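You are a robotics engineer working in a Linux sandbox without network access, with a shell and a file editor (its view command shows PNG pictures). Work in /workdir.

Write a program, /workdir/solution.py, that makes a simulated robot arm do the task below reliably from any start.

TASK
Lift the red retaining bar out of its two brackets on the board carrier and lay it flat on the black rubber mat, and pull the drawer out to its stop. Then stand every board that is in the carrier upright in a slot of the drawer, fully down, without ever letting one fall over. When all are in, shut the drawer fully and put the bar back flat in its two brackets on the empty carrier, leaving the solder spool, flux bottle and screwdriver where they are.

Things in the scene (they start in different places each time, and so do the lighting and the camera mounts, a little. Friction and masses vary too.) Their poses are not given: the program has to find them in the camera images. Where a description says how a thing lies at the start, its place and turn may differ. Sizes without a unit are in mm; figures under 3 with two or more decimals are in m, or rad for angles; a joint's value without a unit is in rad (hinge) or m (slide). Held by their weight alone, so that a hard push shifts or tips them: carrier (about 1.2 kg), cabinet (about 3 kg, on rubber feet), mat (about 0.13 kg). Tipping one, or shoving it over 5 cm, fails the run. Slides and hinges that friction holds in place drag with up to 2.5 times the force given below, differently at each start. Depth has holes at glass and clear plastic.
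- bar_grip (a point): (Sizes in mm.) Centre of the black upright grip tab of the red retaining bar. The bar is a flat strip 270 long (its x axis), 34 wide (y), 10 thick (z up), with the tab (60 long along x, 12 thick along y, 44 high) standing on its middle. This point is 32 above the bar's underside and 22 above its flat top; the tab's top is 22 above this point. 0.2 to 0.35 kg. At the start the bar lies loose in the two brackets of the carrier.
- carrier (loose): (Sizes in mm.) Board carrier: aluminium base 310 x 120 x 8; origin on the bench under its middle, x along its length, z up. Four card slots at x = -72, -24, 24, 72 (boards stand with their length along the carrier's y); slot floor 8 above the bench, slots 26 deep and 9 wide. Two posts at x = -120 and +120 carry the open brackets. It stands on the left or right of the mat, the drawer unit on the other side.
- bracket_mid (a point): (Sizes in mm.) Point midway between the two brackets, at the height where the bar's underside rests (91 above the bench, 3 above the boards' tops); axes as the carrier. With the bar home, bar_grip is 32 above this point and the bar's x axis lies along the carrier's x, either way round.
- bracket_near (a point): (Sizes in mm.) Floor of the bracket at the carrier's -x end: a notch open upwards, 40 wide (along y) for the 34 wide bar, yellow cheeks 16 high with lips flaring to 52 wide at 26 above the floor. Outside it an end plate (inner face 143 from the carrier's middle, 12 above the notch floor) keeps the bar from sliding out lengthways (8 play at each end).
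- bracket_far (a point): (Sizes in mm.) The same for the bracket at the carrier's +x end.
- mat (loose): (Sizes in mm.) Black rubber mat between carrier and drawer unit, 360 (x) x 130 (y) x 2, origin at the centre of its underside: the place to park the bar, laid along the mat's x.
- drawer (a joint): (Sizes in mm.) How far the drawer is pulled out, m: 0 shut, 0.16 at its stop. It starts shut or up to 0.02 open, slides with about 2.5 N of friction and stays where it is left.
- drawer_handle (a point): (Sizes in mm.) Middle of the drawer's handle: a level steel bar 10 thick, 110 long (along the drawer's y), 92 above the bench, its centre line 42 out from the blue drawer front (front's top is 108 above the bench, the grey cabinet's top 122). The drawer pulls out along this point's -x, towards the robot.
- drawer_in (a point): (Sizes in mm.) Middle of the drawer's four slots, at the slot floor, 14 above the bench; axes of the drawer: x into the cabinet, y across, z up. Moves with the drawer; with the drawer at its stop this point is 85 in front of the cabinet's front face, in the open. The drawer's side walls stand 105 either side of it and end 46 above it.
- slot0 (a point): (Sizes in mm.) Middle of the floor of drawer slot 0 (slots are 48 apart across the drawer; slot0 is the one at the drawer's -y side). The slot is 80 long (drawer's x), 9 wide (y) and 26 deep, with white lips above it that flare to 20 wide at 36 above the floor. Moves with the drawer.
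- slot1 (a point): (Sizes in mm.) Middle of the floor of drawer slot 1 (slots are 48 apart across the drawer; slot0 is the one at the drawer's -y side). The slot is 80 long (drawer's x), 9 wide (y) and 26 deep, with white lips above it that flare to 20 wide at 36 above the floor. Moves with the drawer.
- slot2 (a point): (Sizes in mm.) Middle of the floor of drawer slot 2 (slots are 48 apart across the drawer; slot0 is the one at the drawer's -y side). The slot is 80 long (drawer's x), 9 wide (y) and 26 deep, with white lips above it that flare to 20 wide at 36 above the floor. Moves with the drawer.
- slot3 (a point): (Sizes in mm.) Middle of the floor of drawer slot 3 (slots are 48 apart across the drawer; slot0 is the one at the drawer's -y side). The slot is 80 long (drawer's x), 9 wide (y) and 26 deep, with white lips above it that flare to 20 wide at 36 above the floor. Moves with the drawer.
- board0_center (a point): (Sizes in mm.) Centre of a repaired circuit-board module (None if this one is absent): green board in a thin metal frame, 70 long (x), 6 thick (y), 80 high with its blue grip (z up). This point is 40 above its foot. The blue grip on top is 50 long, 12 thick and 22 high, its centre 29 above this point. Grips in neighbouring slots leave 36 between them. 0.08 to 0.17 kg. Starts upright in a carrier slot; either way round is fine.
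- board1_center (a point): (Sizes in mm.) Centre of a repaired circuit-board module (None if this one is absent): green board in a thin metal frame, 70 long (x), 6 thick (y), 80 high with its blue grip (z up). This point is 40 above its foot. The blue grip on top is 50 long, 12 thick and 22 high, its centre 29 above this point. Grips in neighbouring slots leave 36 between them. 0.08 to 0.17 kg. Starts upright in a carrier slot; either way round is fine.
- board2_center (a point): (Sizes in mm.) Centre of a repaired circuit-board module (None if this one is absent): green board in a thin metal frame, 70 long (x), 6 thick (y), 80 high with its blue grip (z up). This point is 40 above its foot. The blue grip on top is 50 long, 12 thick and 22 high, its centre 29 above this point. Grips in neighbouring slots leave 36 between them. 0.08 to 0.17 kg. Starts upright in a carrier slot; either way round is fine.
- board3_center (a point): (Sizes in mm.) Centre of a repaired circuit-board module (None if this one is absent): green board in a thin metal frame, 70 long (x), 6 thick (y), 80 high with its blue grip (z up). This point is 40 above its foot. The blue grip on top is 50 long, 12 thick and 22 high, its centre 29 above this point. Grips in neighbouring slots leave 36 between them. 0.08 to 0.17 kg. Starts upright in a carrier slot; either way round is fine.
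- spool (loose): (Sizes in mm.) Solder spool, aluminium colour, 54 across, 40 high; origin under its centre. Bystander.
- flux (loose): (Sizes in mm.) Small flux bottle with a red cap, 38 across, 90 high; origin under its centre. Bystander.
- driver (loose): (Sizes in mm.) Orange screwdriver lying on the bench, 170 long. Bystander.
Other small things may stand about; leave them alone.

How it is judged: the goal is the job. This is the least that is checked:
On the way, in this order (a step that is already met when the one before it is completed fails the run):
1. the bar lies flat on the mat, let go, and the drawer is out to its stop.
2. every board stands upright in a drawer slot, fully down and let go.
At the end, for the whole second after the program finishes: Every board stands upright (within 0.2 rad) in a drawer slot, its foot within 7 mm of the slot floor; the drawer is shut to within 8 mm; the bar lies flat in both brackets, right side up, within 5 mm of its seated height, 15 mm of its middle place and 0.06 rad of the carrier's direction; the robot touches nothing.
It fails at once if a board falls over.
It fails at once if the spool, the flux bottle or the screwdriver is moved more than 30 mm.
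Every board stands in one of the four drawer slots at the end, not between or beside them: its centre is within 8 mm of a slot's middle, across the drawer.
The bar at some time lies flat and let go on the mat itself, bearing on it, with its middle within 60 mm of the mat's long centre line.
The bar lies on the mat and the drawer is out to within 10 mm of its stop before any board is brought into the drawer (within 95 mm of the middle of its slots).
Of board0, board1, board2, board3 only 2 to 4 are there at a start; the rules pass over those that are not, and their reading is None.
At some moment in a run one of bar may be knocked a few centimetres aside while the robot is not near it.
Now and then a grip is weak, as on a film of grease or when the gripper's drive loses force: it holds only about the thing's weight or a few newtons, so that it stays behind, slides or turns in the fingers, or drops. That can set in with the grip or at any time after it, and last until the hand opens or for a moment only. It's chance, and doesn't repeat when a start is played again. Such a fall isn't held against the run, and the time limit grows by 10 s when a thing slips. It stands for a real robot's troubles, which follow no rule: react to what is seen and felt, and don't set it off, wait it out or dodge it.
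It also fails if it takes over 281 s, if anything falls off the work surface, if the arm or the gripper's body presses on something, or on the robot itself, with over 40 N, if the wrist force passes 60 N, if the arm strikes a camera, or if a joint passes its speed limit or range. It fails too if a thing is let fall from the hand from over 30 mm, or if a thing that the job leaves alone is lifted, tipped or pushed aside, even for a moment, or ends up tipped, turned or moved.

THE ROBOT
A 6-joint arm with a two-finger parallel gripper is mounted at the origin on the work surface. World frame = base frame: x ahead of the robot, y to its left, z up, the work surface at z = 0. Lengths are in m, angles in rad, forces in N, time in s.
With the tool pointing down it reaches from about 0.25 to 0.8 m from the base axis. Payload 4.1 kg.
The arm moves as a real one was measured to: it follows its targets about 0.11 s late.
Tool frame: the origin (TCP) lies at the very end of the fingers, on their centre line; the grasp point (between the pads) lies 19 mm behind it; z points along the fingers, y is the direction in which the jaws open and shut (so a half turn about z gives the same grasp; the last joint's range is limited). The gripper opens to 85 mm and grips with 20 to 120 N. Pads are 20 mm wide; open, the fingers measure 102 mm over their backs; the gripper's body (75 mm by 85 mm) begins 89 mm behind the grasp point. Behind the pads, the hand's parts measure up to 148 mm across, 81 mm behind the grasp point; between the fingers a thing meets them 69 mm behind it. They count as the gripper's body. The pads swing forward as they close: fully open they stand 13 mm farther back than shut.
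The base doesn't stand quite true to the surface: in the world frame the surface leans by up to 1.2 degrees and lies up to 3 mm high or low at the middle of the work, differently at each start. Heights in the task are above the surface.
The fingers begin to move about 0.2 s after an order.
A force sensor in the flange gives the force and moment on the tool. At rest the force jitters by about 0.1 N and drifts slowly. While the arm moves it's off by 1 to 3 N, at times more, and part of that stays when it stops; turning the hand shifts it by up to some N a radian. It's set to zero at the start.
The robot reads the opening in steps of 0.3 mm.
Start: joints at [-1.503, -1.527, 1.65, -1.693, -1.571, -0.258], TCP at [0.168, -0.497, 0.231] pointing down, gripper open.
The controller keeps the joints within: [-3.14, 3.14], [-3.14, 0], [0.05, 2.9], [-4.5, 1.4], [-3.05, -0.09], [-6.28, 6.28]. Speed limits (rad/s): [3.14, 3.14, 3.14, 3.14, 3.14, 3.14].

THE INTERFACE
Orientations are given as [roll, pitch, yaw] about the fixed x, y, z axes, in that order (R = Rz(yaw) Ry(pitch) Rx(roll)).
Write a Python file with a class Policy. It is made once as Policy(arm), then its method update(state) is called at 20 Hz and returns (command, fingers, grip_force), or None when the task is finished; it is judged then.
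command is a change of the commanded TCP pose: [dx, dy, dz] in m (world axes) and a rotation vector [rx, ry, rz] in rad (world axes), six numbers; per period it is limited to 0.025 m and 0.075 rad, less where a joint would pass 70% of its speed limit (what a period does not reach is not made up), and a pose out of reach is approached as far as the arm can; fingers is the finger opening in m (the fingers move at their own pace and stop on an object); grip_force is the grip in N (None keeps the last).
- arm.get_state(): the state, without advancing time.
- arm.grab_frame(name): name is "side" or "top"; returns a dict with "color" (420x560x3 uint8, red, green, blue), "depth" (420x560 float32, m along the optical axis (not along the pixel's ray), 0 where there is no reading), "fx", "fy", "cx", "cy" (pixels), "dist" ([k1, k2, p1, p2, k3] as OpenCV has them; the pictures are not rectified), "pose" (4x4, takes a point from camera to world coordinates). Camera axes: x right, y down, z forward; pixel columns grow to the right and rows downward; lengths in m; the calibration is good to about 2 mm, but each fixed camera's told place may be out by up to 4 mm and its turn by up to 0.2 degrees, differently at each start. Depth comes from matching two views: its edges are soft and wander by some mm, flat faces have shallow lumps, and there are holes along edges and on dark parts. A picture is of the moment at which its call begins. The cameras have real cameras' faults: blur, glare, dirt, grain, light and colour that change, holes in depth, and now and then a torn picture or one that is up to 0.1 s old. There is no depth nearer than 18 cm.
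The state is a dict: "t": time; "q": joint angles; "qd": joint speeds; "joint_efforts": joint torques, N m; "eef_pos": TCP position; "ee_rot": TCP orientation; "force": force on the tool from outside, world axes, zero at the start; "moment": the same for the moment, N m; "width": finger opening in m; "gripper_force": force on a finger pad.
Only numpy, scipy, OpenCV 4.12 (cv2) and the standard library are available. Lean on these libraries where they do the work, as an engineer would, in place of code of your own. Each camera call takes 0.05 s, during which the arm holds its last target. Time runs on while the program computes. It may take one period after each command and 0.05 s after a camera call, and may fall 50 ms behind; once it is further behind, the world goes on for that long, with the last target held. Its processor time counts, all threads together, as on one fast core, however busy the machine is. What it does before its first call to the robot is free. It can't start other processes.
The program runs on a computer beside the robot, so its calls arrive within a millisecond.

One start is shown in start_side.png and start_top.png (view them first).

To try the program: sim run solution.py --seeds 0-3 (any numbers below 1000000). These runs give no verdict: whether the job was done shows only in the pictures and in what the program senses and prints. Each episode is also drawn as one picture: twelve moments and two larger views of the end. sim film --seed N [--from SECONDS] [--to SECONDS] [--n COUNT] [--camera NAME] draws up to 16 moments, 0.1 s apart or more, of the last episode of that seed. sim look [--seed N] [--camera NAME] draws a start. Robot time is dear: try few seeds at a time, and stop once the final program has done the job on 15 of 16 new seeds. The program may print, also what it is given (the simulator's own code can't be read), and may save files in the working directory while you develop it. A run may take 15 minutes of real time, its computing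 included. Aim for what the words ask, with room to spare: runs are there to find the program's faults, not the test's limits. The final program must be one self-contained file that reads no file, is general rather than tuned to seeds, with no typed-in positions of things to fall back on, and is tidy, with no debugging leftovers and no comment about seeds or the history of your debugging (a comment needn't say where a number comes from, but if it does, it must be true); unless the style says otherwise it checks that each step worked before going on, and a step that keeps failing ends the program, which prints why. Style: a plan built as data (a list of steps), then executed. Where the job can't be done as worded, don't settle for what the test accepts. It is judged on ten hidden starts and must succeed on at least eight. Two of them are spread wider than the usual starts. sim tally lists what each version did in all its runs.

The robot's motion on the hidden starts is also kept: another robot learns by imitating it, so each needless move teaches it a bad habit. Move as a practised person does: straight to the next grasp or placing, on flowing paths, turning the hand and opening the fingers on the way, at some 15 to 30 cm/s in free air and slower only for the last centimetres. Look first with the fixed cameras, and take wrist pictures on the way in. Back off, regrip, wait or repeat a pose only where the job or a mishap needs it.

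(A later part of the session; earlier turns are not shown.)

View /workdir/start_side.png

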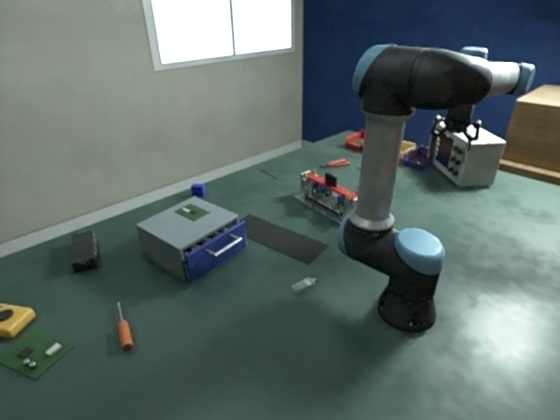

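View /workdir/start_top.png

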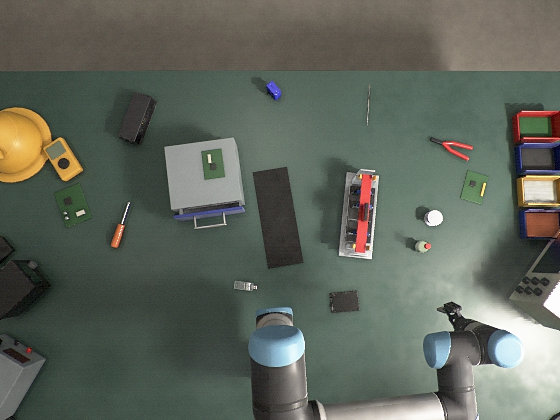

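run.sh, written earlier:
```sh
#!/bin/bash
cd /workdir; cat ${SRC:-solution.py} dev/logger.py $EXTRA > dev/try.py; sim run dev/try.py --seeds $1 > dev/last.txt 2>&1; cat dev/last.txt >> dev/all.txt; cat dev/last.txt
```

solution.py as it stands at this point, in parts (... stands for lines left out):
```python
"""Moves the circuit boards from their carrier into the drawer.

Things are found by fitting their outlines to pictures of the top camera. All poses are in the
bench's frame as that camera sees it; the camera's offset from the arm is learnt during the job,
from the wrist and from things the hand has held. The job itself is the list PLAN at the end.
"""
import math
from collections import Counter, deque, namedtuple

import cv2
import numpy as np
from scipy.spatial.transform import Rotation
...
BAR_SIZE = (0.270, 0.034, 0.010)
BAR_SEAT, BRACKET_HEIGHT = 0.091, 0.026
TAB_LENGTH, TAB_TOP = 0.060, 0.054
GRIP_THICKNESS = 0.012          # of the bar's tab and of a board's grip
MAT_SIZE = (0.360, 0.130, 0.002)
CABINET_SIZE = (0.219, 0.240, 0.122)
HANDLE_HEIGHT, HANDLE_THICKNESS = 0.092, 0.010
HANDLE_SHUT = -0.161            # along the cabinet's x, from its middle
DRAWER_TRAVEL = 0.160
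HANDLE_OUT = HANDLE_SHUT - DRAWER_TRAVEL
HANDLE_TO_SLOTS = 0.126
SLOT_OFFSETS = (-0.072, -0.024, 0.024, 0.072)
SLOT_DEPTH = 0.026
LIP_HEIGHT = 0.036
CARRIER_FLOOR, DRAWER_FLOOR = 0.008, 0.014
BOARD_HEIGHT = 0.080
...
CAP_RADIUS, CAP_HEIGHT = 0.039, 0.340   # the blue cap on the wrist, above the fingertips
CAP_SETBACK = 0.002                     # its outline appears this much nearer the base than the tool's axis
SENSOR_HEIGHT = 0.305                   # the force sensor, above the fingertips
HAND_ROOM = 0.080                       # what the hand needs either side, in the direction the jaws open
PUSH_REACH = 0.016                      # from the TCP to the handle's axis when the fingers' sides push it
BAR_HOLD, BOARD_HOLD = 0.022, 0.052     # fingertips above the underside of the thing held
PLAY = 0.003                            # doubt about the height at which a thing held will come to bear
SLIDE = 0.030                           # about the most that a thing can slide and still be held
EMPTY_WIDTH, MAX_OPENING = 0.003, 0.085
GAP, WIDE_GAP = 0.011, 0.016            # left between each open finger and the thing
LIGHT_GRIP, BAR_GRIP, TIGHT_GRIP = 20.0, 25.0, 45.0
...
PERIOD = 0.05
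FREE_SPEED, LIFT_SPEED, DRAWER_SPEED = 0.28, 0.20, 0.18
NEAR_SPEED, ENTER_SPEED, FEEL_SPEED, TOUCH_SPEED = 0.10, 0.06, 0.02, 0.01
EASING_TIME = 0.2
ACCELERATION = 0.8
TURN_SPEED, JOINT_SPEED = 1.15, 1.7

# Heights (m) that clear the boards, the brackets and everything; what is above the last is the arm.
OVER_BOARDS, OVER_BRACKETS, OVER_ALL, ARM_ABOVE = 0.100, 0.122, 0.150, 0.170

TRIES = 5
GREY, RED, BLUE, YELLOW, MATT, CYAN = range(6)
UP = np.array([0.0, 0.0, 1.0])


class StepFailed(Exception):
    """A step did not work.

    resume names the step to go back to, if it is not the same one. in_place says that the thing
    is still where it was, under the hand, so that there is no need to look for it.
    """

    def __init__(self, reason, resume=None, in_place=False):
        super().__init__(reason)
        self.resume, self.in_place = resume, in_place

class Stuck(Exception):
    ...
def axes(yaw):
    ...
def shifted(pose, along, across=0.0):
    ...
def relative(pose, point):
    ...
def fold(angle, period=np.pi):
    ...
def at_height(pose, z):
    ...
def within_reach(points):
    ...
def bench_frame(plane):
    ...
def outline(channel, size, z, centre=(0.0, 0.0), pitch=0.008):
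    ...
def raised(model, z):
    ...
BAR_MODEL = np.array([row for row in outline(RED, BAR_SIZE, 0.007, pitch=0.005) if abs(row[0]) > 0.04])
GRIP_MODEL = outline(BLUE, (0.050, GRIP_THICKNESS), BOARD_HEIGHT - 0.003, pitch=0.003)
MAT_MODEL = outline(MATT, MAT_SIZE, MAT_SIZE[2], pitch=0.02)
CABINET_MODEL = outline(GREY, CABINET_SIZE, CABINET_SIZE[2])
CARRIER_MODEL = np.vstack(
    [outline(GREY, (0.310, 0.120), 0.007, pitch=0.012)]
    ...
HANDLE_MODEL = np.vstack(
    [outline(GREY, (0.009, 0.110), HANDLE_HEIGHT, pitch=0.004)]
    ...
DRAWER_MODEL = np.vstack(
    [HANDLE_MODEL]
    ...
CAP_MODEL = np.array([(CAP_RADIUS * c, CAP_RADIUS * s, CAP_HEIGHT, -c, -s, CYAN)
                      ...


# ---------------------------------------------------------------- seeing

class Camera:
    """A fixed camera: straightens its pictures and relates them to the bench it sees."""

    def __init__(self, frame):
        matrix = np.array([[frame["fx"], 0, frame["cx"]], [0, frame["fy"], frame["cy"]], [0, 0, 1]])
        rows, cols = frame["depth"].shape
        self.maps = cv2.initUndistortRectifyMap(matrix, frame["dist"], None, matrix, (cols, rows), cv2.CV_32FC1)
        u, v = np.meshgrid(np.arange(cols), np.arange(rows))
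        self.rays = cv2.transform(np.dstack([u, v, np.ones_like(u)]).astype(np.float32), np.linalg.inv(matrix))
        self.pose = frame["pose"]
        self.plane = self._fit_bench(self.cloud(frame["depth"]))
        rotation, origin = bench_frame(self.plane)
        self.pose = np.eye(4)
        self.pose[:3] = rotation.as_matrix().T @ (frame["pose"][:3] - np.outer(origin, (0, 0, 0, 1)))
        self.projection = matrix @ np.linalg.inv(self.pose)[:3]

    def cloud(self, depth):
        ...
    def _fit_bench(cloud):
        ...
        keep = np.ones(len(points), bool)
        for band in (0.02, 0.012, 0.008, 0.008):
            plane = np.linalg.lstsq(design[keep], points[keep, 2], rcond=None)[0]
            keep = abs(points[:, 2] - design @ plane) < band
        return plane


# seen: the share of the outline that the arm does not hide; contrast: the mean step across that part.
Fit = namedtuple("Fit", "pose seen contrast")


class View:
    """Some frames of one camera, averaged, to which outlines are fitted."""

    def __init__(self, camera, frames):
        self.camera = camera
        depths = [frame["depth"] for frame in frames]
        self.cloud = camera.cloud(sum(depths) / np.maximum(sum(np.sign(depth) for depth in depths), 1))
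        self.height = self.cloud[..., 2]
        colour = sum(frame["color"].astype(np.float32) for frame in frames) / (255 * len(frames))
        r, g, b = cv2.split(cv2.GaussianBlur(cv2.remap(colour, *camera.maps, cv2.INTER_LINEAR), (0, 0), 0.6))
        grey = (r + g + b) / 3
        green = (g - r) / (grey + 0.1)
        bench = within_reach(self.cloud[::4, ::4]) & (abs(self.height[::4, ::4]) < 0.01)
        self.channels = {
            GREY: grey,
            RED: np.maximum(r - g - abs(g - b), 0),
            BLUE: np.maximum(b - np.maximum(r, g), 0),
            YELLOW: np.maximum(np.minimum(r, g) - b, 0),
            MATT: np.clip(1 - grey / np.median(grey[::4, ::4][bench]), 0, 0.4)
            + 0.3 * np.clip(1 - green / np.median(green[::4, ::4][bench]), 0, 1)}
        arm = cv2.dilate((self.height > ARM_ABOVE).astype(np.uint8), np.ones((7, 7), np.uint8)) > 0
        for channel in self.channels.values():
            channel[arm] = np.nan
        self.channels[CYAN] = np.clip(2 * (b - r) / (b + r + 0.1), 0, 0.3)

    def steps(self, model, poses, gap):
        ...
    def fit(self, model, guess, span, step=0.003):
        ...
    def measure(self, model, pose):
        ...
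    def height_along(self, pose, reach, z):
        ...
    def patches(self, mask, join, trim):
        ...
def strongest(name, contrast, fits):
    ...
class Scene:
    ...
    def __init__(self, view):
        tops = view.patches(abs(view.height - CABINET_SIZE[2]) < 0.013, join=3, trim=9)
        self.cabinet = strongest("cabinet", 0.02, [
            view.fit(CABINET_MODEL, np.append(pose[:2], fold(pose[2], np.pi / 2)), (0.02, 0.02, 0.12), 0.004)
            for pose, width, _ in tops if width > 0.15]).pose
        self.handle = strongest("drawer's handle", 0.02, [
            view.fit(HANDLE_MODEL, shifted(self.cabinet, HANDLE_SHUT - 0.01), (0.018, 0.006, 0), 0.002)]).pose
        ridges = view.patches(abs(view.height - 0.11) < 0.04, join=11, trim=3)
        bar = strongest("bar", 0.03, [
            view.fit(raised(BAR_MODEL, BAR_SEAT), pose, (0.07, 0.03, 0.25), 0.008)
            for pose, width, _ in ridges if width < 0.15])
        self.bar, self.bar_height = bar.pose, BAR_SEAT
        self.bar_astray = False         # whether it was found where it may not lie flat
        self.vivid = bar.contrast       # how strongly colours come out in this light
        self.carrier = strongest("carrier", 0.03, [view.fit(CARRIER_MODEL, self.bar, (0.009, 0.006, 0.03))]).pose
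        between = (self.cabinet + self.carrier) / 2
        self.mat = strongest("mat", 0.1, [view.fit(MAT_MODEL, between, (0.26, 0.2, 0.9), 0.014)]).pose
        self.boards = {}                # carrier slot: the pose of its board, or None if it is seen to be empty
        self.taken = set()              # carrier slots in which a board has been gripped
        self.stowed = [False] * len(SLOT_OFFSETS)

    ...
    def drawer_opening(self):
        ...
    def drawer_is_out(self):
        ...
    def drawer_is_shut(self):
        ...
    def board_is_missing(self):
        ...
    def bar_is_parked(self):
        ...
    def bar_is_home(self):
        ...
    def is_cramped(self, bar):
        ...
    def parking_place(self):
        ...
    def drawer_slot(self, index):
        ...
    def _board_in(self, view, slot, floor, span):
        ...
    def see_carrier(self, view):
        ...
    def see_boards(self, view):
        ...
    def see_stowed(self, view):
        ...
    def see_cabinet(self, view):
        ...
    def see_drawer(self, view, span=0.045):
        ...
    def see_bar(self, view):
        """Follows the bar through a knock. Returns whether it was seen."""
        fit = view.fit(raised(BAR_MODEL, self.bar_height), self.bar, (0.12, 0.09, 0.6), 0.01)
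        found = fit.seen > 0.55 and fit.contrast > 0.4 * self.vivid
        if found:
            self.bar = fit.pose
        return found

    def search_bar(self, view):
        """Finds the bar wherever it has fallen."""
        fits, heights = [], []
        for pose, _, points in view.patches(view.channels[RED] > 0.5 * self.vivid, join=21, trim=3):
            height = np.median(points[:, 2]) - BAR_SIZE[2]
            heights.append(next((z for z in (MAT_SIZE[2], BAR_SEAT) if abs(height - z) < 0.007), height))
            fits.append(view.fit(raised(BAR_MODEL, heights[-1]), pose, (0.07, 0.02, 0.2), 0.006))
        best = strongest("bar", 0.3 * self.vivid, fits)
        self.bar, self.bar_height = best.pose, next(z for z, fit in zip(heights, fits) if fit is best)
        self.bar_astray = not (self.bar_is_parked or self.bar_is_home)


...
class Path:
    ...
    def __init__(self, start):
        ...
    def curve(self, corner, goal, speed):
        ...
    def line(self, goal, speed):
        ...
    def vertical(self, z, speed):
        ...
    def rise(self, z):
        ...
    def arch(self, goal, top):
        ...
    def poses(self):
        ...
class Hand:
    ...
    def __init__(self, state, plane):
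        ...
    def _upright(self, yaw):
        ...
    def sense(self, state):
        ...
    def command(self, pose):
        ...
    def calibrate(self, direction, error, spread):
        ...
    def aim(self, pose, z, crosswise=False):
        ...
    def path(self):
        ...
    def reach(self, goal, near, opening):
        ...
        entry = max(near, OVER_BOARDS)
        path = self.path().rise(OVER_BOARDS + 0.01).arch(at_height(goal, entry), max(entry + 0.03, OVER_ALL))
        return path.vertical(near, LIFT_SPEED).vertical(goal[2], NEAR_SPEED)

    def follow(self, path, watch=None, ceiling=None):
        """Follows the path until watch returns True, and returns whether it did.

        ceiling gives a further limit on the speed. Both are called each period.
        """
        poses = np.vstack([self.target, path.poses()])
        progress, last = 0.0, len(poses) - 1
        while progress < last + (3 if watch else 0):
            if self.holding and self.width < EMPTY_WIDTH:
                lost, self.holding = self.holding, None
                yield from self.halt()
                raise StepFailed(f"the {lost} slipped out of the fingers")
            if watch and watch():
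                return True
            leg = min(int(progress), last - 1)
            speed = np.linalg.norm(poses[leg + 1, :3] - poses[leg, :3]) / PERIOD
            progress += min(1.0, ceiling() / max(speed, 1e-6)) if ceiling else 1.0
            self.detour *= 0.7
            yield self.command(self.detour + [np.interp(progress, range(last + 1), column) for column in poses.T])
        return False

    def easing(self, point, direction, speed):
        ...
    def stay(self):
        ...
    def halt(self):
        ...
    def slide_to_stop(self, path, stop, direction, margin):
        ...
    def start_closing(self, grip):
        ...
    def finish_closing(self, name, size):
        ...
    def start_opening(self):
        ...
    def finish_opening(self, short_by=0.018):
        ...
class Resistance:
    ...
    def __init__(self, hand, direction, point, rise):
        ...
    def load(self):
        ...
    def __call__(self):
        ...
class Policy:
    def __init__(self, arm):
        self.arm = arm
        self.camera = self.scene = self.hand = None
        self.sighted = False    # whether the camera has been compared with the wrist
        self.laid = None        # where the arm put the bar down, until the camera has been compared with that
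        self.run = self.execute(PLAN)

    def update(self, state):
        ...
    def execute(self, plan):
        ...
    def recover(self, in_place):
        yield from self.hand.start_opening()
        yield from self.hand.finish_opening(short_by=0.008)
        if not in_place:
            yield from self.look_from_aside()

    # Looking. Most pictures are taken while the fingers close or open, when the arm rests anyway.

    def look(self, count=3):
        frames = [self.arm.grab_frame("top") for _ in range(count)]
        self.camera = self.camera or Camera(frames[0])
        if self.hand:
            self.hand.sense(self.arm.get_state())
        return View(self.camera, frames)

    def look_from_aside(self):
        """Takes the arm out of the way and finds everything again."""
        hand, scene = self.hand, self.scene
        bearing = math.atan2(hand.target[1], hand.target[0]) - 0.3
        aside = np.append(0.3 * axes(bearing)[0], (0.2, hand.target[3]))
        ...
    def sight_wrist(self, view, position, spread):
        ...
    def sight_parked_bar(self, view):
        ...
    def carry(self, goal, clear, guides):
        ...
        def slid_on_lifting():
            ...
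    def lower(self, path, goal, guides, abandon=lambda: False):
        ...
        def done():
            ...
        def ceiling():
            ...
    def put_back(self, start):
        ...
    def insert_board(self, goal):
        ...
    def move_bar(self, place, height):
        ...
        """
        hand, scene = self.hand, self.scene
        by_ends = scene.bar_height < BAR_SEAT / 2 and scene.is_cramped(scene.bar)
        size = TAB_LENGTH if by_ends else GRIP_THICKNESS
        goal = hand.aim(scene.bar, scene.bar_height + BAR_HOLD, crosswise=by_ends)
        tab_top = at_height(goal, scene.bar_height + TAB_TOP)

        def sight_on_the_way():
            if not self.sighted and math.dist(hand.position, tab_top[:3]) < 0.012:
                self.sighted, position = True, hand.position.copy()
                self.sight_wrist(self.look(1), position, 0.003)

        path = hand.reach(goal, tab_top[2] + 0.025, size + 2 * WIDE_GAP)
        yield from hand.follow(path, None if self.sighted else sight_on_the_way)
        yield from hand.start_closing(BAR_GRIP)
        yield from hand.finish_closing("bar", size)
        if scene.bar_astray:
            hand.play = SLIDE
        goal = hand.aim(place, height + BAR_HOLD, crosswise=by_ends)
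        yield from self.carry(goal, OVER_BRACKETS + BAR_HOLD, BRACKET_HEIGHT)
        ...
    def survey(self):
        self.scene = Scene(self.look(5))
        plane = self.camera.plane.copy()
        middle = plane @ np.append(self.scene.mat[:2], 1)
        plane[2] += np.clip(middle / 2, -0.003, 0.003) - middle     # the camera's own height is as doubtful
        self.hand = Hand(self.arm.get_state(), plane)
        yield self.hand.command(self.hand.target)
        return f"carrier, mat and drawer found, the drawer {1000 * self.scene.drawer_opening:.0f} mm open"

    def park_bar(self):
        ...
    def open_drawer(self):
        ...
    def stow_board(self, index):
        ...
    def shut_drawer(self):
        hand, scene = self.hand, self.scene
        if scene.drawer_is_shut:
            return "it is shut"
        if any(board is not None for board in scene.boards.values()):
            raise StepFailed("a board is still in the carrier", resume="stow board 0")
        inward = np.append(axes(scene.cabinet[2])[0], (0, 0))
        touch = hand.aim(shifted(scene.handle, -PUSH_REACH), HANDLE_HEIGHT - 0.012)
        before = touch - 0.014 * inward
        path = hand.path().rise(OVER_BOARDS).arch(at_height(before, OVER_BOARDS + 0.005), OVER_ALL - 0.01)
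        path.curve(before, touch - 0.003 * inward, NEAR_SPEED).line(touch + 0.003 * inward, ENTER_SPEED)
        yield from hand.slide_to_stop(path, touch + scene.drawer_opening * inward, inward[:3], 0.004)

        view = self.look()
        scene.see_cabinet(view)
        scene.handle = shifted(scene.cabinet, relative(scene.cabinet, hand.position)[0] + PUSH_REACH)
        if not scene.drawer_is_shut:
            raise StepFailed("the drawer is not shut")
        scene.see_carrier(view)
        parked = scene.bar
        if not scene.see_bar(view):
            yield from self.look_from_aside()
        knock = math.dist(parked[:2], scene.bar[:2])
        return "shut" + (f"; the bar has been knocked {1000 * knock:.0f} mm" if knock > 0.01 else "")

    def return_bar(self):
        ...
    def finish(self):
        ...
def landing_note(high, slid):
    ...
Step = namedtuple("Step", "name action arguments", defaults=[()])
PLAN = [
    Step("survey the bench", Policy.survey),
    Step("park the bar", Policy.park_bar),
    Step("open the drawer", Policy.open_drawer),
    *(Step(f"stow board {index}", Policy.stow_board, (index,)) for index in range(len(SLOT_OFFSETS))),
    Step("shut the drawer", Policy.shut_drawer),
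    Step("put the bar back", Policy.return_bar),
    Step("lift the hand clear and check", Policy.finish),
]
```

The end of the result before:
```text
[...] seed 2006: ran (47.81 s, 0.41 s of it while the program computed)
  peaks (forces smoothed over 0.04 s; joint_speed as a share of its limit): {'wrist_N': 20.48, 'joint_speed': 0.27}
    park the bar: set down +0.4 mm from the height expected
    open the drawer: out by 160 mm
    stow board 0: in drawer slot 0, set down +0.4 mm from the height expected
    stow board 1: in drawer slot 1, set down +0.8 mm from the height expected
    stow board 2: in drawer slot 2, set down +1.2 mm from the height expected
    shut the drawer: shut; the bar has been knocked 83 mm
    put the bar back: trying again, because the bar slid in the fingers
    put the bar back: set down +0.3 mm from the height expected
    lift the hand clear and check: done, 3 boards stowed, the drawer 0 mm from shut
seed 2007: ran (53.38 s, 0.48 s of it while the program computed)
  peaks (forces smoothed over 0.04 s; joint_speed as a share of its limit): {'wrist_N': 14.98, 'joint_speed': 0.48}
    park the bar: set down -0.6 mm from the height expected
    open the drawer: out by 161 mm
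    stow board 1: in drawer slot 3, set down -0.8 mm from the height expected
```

```bash
cd /workdir && for s in 2000 2006 2007; do sim film --seed $s --from 6 --to 42 --n 16 --camera side; done; grep -n -i -E 'knock' dev/all.txt | head -20
```

```text
picture: /workdir/pics/part_7_2000.png
picture: /workdir/pics/part_8_2006.png
picture: /workdir/pics/part_9_2007.png
```

View /workdir/pics/part_7_2000.png

View /workdir/pics/part_8_2006.png

View /workdir/pics/part_9_2007.png

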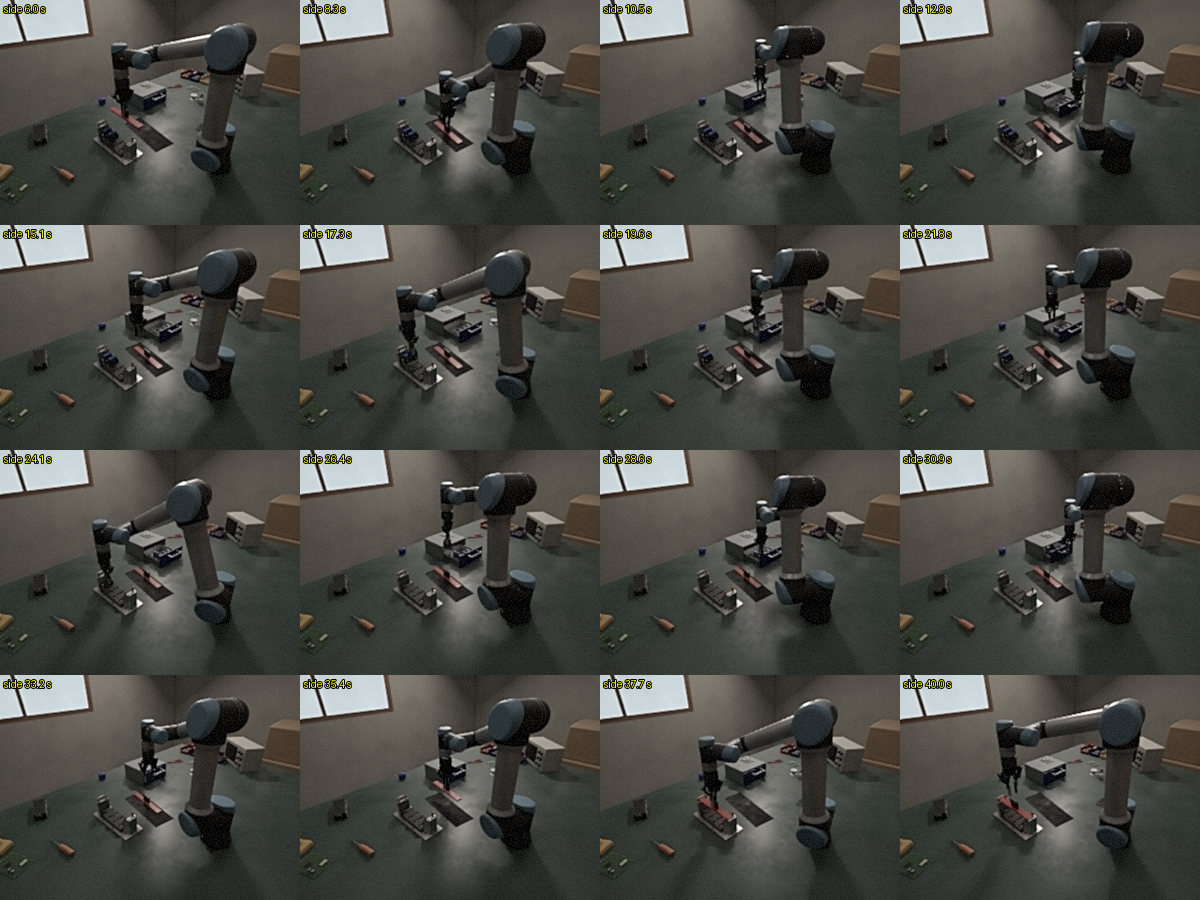

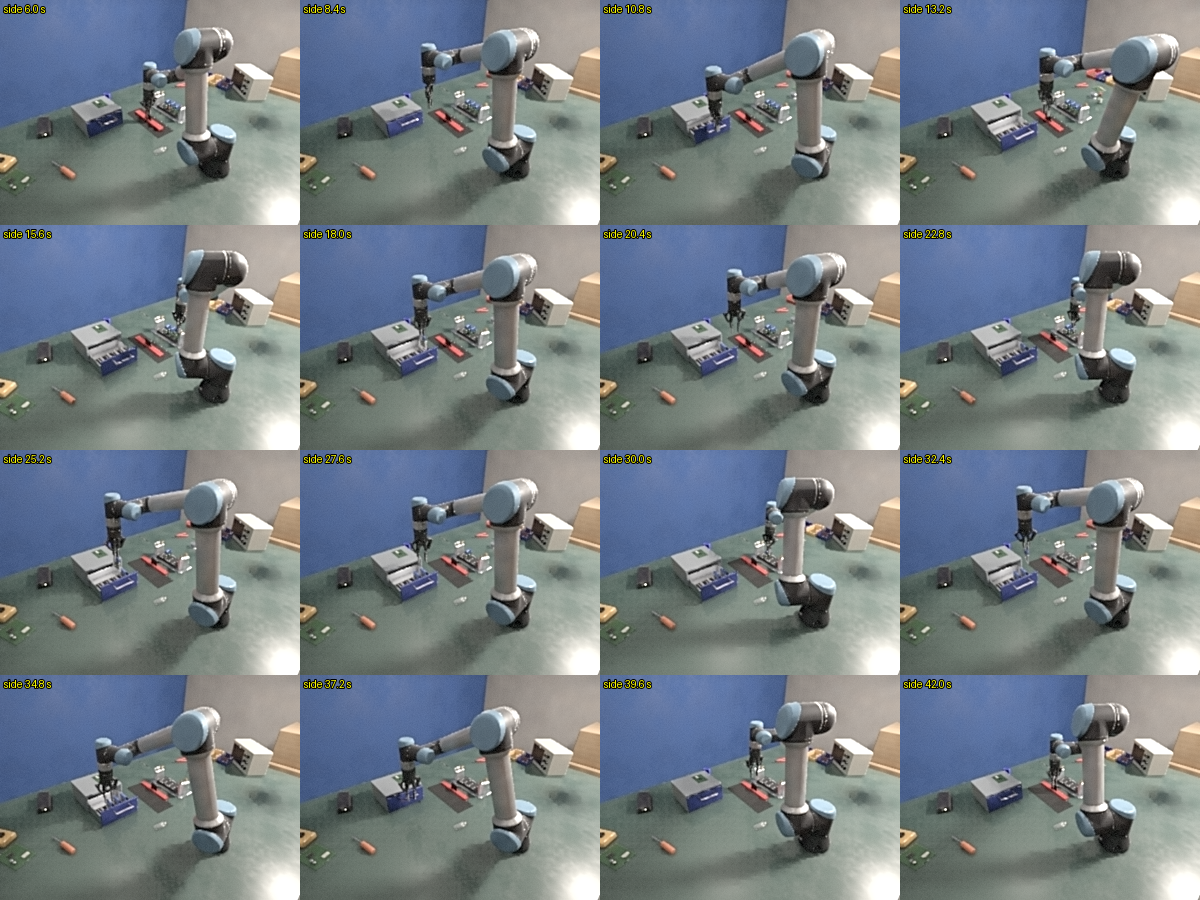

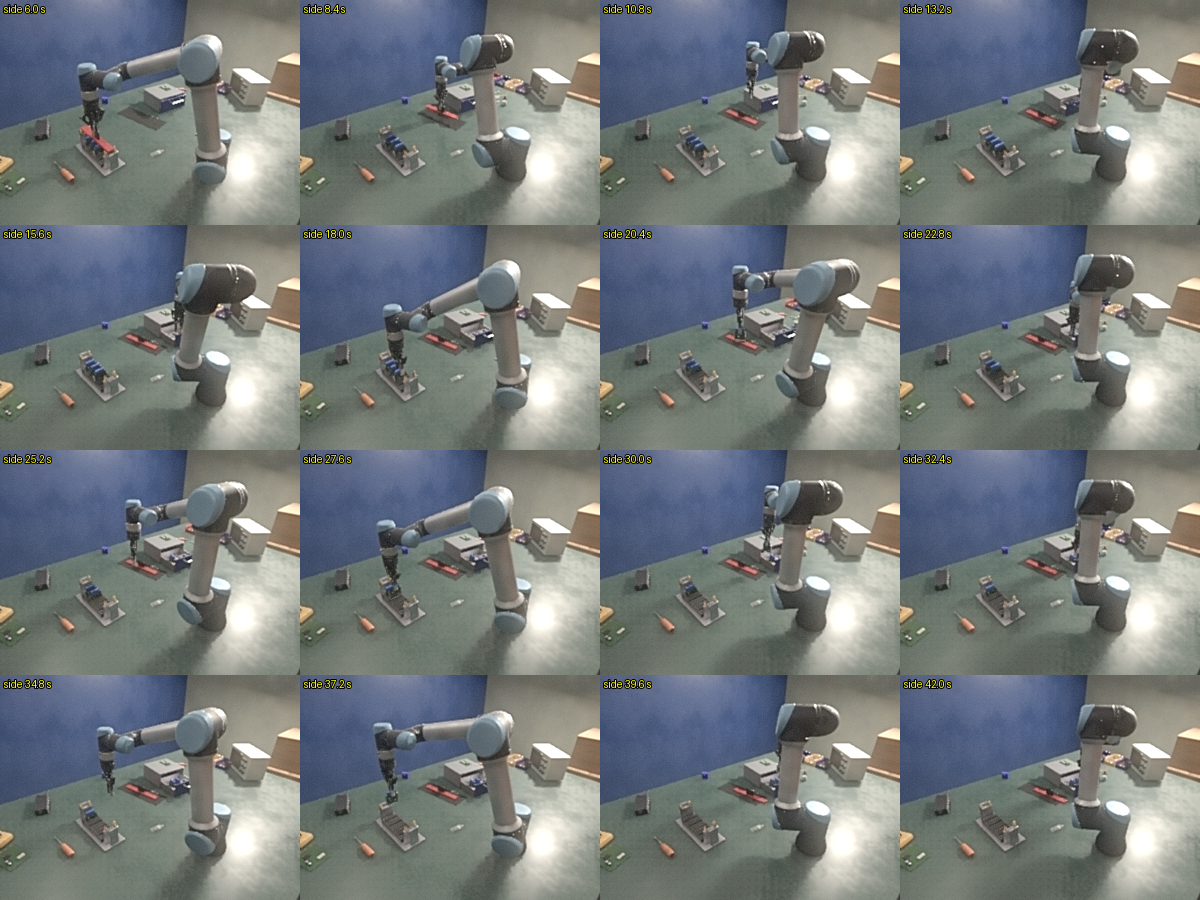

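```bash
cd /workdir && sim run solution.py --seeds 2008-2011 > dev/f2.txt; grep -v -E 'none there|printed|survey' dev/f2.txt
```

```text
seed 2008: ran (60.59 s, 0.49 s of it while the program computed)
  peaks (forces smoothed over 0.04 s; joint_speed as a share of its limit): {'wrist_N': 14.07, 'joint_speed': 0.26}
    park the bar: set down -0.2 mm from the height expected
    open the drawer: out by 160 mm
    stow board 0: in drawer slot 3, set down -0.5 mm from the height expected
    stow board 1: in drawer slot 2, set down -0.5 mm from the height expected
    stow board 3: trying again, because the board slid in the fingers
    stow board 3: in drawer slot 1, set down -0.5 mm from the height expected
    shut the drawer: shut
    put the bar back: trying again, because the fingers missed the bar
    put the bar back: set down +0.3 mm from the height expected
    lift the hand clear and check: done, 3 boards stowed, the drawer 2 mm from shut
seed 2009: ran (52.24 s, 0.39 s of it while the program computed)
  peaks (forces smoothed over 0.04 s; joint_speed as a share of its limit): {'wrist_N': 24.38, 'joint_speed': 0.27}
    park the bar: trying again, because the bar slid in the fingers
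    park the bar: set down -0.5 mm from the height expected
    open the drawer: out by 160 mm
    stow board 0: in drawer slot 0, set down -0.7 mm from the height expected
    stow board 1: in drawer slot 1, set down -1.1 mm from the height expected
    stow board 3: in drawer slot 2, set down -1.2 mm from the height expected
    shut the drawer: shut
    put the bar back: set down +6.1 mm from the height expected, after sliding in the fingers
    lift the hand clear and check: done, 3 boards stowed, the drawer 0 mm from shut
seed 2010: ran (49.45 s, 0.6 s of it while the program computed)
  peaks (forces smoothed over 0.04 s; joint_speed as a share of its limit): {'wrist_N': 19.46, 'joint_speed': 0.24}
    park the bar: trying again, because the bar slid in the fingers
    park the bar: set down -0.2 mm from the height expected
    open the drawer: out by 159 mm
    stow board 0: in drawer slot 0, set down -0.2 mm from the height expected
    stow board 2: in drawer slot 1, set down -1.3 mm from the height expected
    stow board 3: in drawer slot 2, set down -0.7 mm from the height expected
    shut the drawer: shut; the bar has been knocked 87 mm
    put the bar back: set down +1.0 mm from the height expected
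    lift the hand clear and check: done, 3 boards stowed, the drawer 0 mm from shut
seed 2011: ran (43.68 s, 0.48 s of it while the program computed)
  peaks (forces smoothed over 0.04 s; joint_speed as a share of its limit): {'wrist_N': 17.48, 'joint_speed': 0.28}
    park the bar: set down -0.8 mm from the height expected
    open the drawer: out by 162 mm
    stow board 1: in drawer slot 3, set down -1.2 mm from the height expected
    stow board 3: in drawer slot 2, set down -1.5 mm from the height expected
    shut the drawer: shut
    put the bar back: set down +1.0 mm from the height expected
    lift the hand clear and check: done, 2 boards stowed, the drawer 0 mm from shut
seed 2008 drawn, picture: /workdir/pics/film_86_2008.png
seed 2009 drawn, picture: /workdir/pics/film_86_2009.png
seed 2010 drawn, picture: /workdir/pics/film_86_2010.png
seed 2011 drawn, picture: /workdir/pics/film_86_2011.png
4 run
```

```bash
cd /workdir && sim film --seed 2008 --from 42 --to 49.5 --n 16 --camera top
```

View /workdir/pics/film_86_2008.png

```text
picture: /workdir/pics/part_10_2008.png
```

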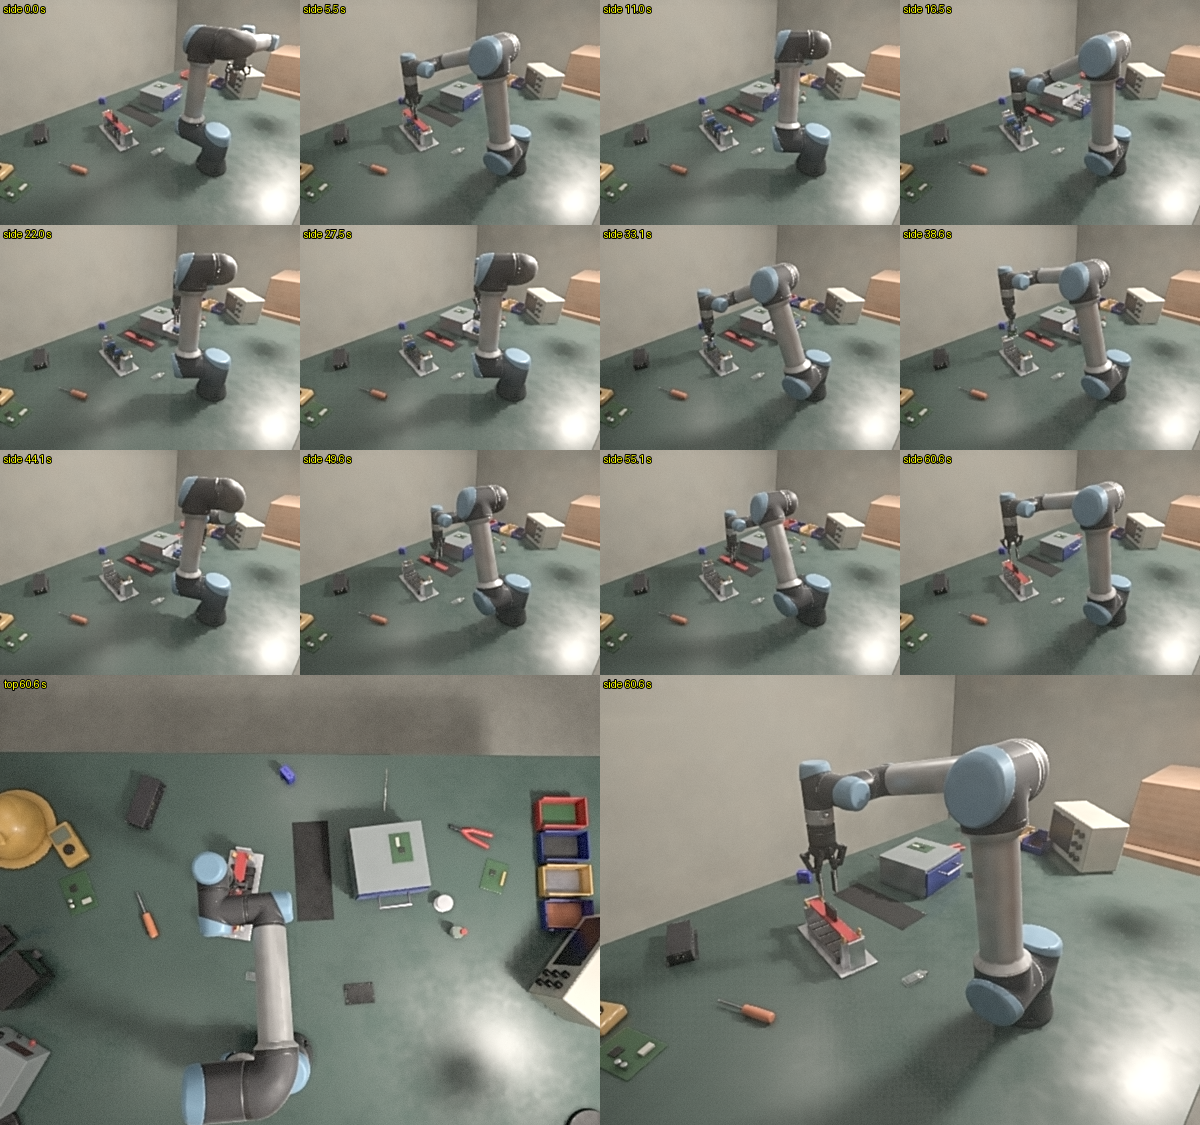

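View /workdir/pics/part_10_2008.png

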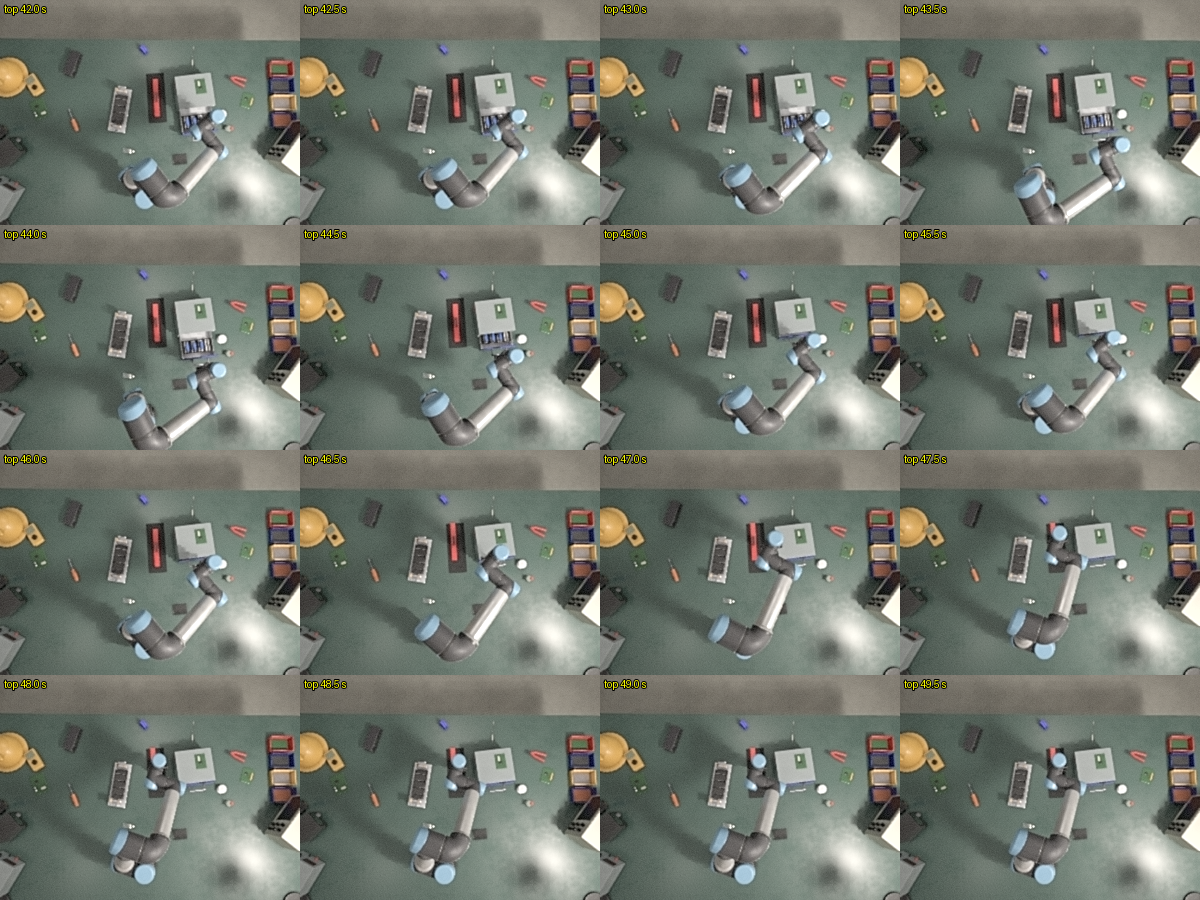

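```bash
cd /workdir && cp solution.py dev/v15.py && cat dev/lg.py && N=$(ls logs/*.pkl | head -1 | xargs basename | cut -d. -f1) && python3 dev/lg.py $N 2.2 3.4 1; cat dev/grab.py; ls data | head -3; ls data | wc -l
```

```text
import pickle,glob,sys,numpy as np
def read(name=None):
    name=sorted(glob.glob('/workdir/logs/*%s*.pkl'%(name or '')))[-1]; f=open(name,'rb'); L=[]
    while True:
        try: L.append(pickle.load(f))
        except Exception: return L
def frames(n): return n if not isinstance(n,str) else pickle.load(open(n,'rb'))
if __name__=='__main__':
    L=read(sys.argv[1] if sys.argv[1]!='-' else None); a,b=map(float,sys.argv[2:4]); k=int(sys.argv[4]) if len(sys.argv)>4 else 1
    np.set_printoptions(suppress=True,linewidth=200,floatmode='fixed',precision=1,sign=' ')
    for st,p,t,r,fr in L[::k]:
        if a<=st['t']<=b and p is not None: print('%.2f'%st['t'],p*1000,(t[:3]-p)*1000,'%.2f'%t[3],'F',st['force'],'M',st['moment']*100,'w%.1f g%.1f'%(st['width']*1000,st['gripper_force']), r and int(r[1]*1000))
2.21 [ 480.0 -284.9  222.8] [ 23.2  16.6 -25.7] 0.11 F [-1.0 -2.0  0.3] M [ 7.9 -7.2  5.8] w43.9 g0.0 44
2.26 [ 488.9 -278.7  215.8] [ 17.3  12.4 -29.0] 0.12 F [-0.5 -2.3  1.3] M [11.7 -9.8  5.5] w43.9 g0.0 44
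2.31 [ 496.1 -273.7  207.3] [ 11.2   8.2 -29.2] 0.12 F [ 0.0 -2.5 -0.7] M [ 11.5 -14.9   5.8] w43.9 g0.0 44
2.36 [ 501.4 -270.0  197.8] [  6.3   4.7 -26.7] 0.12 F [-0.7 -1.4 -0.2] M [  9.9 -13.6   3.3] w43.9 g0.0 44
2.41 [ 504.6 -267.5  188.3] [  3.1   2.3 -22.4] 0.12 F [-0.5 -1.7 -0.8] M [ 8.6 -9.6  4.1] w43.9 g0.0 44
2.46 [ 506.3 -266.2  179.8] [  1.4   0.9 -18.8] 0.12 F [-0.9 -2.1 -1.4] M [ 5.5 -5.4  3.1] w43.9 g0.0 44
2.51 [ 507.1 -265.5  172.7] [  0.6   0.3 -16.7] 0.12 F [-0.6 -2.0 -1.5] M [ 2.6 -2.7  2.9] w43.9 g0.0 44
2.56 [ 507.4 -265.3  166.9] [  0.2   0.1 -15.8] 0.12 F [-1.1 -2.2 -0.4] M [ 1.3  1.4  3.4] w43.9 g0.0 44
2.61 [ 507.6 -265.3  161.6] [  0.1   0.0 -15.5] 0.12 F [-1.5 -3.0  0.0] M [ 2.0  0.1  6.1] w43.9 g0.0 44
2.66 [ 507.7 -266.3  151.7] [ -0.0   0.3 -10.5] 0.12 F [-1.4 -2.5  0.1] M [ 1.0  0.7  3.8] w43.9 g0.0 44
2.76 [ 507.6 -266.2  148.2] [  0.1   0.4 -11.9] 0.12 F [-0.8 -2.7 -0.2] M [ 1.3  3.6  3.1] w43.9 g0.0 44
2.81 [ 507.8 -266.2  145.2] [ -0.1   0.6 -13.8] 0.12 F [-0.2 -3.6  0.6] M [ 1.1  0.5  3.9] w43.9 g0.0 44
2.86 [ 507.8 -266.1  141.2] [ -0.1   0.6 -14.8] 0.12 F [-0.9 -2.5 -0.0] M [ 0.6  0.0  4.1] w43.9 g0.0 44
2.91 [ 507.8 -265.9  136.6] [ -0.1   0.4 -15.1] 0.12 F [-0.4 -3.3  0.5] M [ 0.7  2.1  4.3] w43.9 g0.0 44
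2.96 [ 507.8 -265.7  131.8] [ -0.1   0.3 -14.9] 0.12 F [-1.4 -2.6 -0.8] M [ 1.0  0.8  3.8] w43.9 g0.0 44
3.01 [ 507.8 -265.6  126.9] [ -0.1   0.2 -12.6] 0.12 F [-1.0 -2.4  0.2] M [ 2.2  3.0  3.3] w43.9 g0.0 44
3.06 [ 507.7 -265.5  122.2] [-0.0  0.2 -9.2] 0.12 F [-1.0 -2.3  0.4] M [ 0.7  3.0  3.2] w43.9 g0.0 44
3.11 [ 507.6 -265.4  118.2] [ 0.1  0.0 -5.2] 0.12 F [-0.5 -2.5 -0.8] M [ 0.9  2.8  3.7] w43.9 g0.0 44
3.16 [ 507.6 -265.3  115.4] [ 0.1 -0.0 -2.4] 0.12 F [-0.5 -2.7 -0.8] M [ 0.3  1.0  2.8] w43.9 g0.0 44
3.21 [ 507.6 -265.3  113.9] [ 0.1 -0.0 -0.9] 0.12 F [-0.4 -3.4 -0.4] M [ 0.9  2.7  4.5] w43.9 g0.0 44
3.26 [ 507.6 -265.2  113.3] [ 0.1 -0.0 -0.3] 0.12 F [-0.5 -2.8  0.6] M [ 1.3  2.0  4.1] w43.9 g0.0 0
3.31 [ 507.6 -265.3  113.1] [ 0.0 -0.0 -0.1] 0.12 F [-0.5 -3.0  0.3] M [ 0.8  2.3  5.0] w43.9 g0.0 0
3.36 [ 507.7 -265.3  113.0] [ 0.0 -0.0 -0.0] 0.12 F [-0.5 -2.7  0.4] M [-0.3  1.6  3.3] w43.9 g0.0 0
import pickle, time
class Policy:
    def __init__(s, arm): s.arm=arm
    def update(s, st):
        n='/workdir/data/g%d.pkl'%time.time_ns(); print(n)
        pickle.dump((st,{'top':[s.arm.grab_frame('top') for i in range(5)]}),open(n,'wb'))
g1799218387084512138.pkl
g1799218387108472679.pkl
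g1799218387123726934.pkl
48
```

```bash
cd /workdir && python3 - <<'E'
s=open('solution.py').read()
def rep(a,b):
    global s
    assert s.count(a)==1,a
    s=s.replace(a,b)
rep('''from the wrist and from things the hand has held. The job itself is the list PLAN at the end.
''','''from the wrist and from things the hand has held. The side camera watches the parked bar for a
knock while the arm hides it from above. The job itself is the list PLAN at the end.
''')
rep('''# Heights (m) that clear the boards, the brackets and everything; what is above the last is the arm.
OVER_BOARDS, OVER_BRACKETS, OVER_ALL, ARM_ABOVE = 0.100, 0.122, 0.150, 0.170
''','''# Heights (m) that clear the boards, the brackets and everything.
OVER_BOARDS, OVER_BRACKETS, OVER_ALL = 0.100, 0.122, 0.150
# For each camera, the height (m) above which a thing can only hide what is being looked for.
HIDING_HEIGHT = {"top": 0.170, "side": 0.035}
''')
rep('''    def __init__(self, frame):
        matrix''','''    def __init__(self, frame, hiding_height):
        self.hiding_height = hiding_height
        matrix''')
rep('''        arm = cv2.dilate((self.height > ARM_ABOVE).astype(np.uint8), np.ones((7, 7), np.uint8)) > 0
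        for channel in self.channels.values():
            channel[arm] = np.nan
''','''        hidden = cv2.dilate((self.height > camera.hiding_height).astype(np.uint8), np.ones((7, 7), np.uint8)) > 0
        for channel in self.channels.values():
            channel[hidden] = np.nan
''')
rep('''# seen: the share of the outline that the arm does not hide;''','''# seen: the share of the outline that is not hidden;''')
rep('''        self.vivid = bar.contrast ''','''        self.bar_from_side = None       # its fit in a side view, while that is being watched
        self.vivid = bar.contrast ''')
rep('''    def search_bar(self, view):''','''    def _bar_silhouette(self, view):
        """A slanting view shows the bottom of the bar's near edges and the top of its far ones."""
        model = BAR_MODEL.copy()
        far = model[:, 3:5] @ relative(self.bar, view.camera.pose[:2, 3]) > 0
        model[:, 2] = self.bar_height + BAR_SIZE[2] * far
        return model

    def watch_bar(self, view):
        """Notes how a side view shows the bar where it is known to lie."""
        fit = view.fit(self._bar_silhouette(view), self.bar, (0.015, 0.015, 0.05))
        self.bar_from_side = fit if fit.seen > 0.3 and fit.contrast > 0.1 * self.vivid else None

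    def see_knock(self, view):
        """Follows the watched bar by a second side view, and returns how far it has moved."""
        before, self.bar_from_side = self.bar_from_side, None
        model = self._bar_silhouette(view)
        fit = view.fit(model, before.pose, (0.1, 0.1, 0.5), 0.01)
        if fit.contrast < max(0.5 * before.contrast, 1.15 * view.measure(model, before.pose).contrast):
            return 0.0
        self.bar = self.bar + fit.pose - before.pose
        return math.dist(fit.pose[:2], before.pose[:2])

    def search_bar(self, view):''')
rep('''        self.bar_astray = not (self.bar_is_parked or self.bar_is_home)
''','''        self.bar_astray, self.bar_from_side = not (self.bar_is_parked or self.bar_is_home), None
''')
rep('''in_place says that the thing
    is still where it was, under the hand, so that there is no need to look for it.''','''in_place says that the
    thing's place is known, so that there is no need to look for it.''')
rep('''        ceiling gives a further limit on the speed. Both are called each period.''','''        ceiling gives a further limit on the speed, for a move that feels its way. Both are called each period.''')
rep('last + (3 if watch else 0)','last + (3 if ceiling else 0)')
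rep('''        self.camera = self.scene = self.hand = None
''','''        self.cameras = {}
        self.scene = self.hand = None
''')
rep('''    def look(self, count=3):
        frames = [self.arm.grab_frame("top") for _ in range(count)]
        self.camera = self.camera or Camera(frames[0])
        if self.hand:
            self.hand.sense(self.arm.get_state())
        return View(self.camera, frames)
''','''    def look(self, count=3, name="top"):
        frames = [self.arm.grab_frame(name) for _ in range(count)]
        if name not in self.cameras:
            self.cameras[name] = Camera(frames[0], HIDING_HEIGHT[name])
        if self.hand:
            self.hand.sense(self.arm.get_state())
        return View(self.cameras[name], frames)
''')
rep('self.camera.plane.copy()','self.cameras["top"].plane.copy()')
rep('''        def sight_on_the_way():
            if not self.sighted and math.dist(hand.position, tab_top[:3]) < 0.012:
                self.sighted, position = True, hand.position.copy()
                self.sight_wrist(self.look(1), position, 0.003)

        path = hand.reach(goal, tab_top[2] + 0.025, size + 2 * WIDE_GAP)
        yield from hand.follow(path, None if self.sighted else sight_on_the_way)
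''','''        def look_on_the_way():
            if not self.sighted and math.dist(hand.position, tab_top[:3]) < 0.012:
                self.sighted, position = True, hand.position.copy()
                self.sight_wrist(self.look(1), position, 0.003)
            if scene.bar_from_side and math.dist(hand.target[:3], tab_top[:3]) < 0.055:
                knock = scene.see_knock(self.look(1, "side"))
                if knock > 0.008:
                    raise StepFailed(f"the bar has been knocked {1000 * knock:.0f} mm", in_place=True)

        yield from hand.follow(hand.reach(goal, tab_top[2] + 0.025, size + 2 * WIDE_GAP), look_on_the_way)
''')
rep('''        knock = math.dist(parked[:2], scene.bar[:2])
''','''        scene.watch_bar(self.look(1, "side"))
        knock = math.dist(parked[:2], scene.bar[:2])
''')
open('solution.py','w').write(s)
E
cat > dev/inject3.py <<'E'

_wb, _sk = Scene.watch_bar, Scene.see_knock
def _watch(s, v):
    _wb(s, v); f = s.bar_from_side
    dbg('watch', f and relative(s.bar, f.pose), f and (round(f.seen, 2), round(f.contrast / s.vivid, 2)))
def _knock(s, v):
    b = s.bar_from_side; m = s._bar_silhouette(v); k = _sk(s, v)
    dbg('knock', k * 1000, s.bar, v.measure(m, b.pose)[1:])
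    return k
Scene.watch_bar, Scene.see_knock = _watch, _knock
E
EXTRA=dev/inject3.py dev/run.sh 2004,2008 | grep -v -E 'none there|printed|survey'
```

```text
seed 2004: ran (58.71 s, 0.76 s of it while the program computed)
  peaks (forces smoothed over 0.04 s; joint_speed as a share of its limit): {'wrist_N': 17.14, 'joint_speed': 0.28}
    log /workdir/logs/1799219968315677352
    park the bar: set down +0.2 mm from the height expected
    open the drawer: out by 160 mm
    stow board 0: in drawer slot 3, set down +0.7 mm from the height expected
    stow board 1: in drawer slot 2, set down +0.8 mm from the height expected
    stow board 2: in drawer slot 1, set down +0.9 mm from the height expected
    stow board 3: in drawer slot 0, set down +0.9 mm from the height expected
    49.81 watch [6.6, -4.8] (np.float64(0.94), np.float64(0.28))
    shut the drawer: shut
    51.81 knock 0.0 [642.3, 51.7, 176.1] (np.float64(0.9444444444444444), np.float64(0.06578369701609892))
    put the bar back: set down -0.0 mm from the height expected
    lift the hand clear and check: done, 4 boards stowed, the drawer 0 mm from shut
seed 2008: ran (49.48 s, 0.72 s of it while the program computed)
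  peaks (forces smoothed over 0.04 s; joint_speed as a share of its limit): {'wrist_N': 15.28, 'joint_speed': 0.26}
    log /workdir/logs/1799219968319163320
    park the bar: set down -0.2 mm from the height expected
    open the drawer: out by 160 mm
    stow board 0: in drawer slot 3, set down -0.5 mm from the height expected
    stow board 1: in drawer slot 2, set down -0.5 mm from the height expected
    stow board 3: in drawer slot 1, set down -0.5 mm from the height expected
    40.74 watch [9.2, 0.2] (np.float64(0.92), np.float64(0.19))
    shut the drawer: shut
    42.60 knock 0.0 [634.7, -72.4, 57.0] (np.float64(0.9333333333333333), np.float64(0.07273916971115839))
    put the bar back: set down +0.4 mm from the height expected
    lift the hand clear and check: done, 3 boards stowed, the drawer 2 mm from shut
seed 2004 drawn, picture: /workdir/pics/film_88_2004.png
seed 2008 drawn, picture: /workdir/pics/film_88_2008.png
2 run
```

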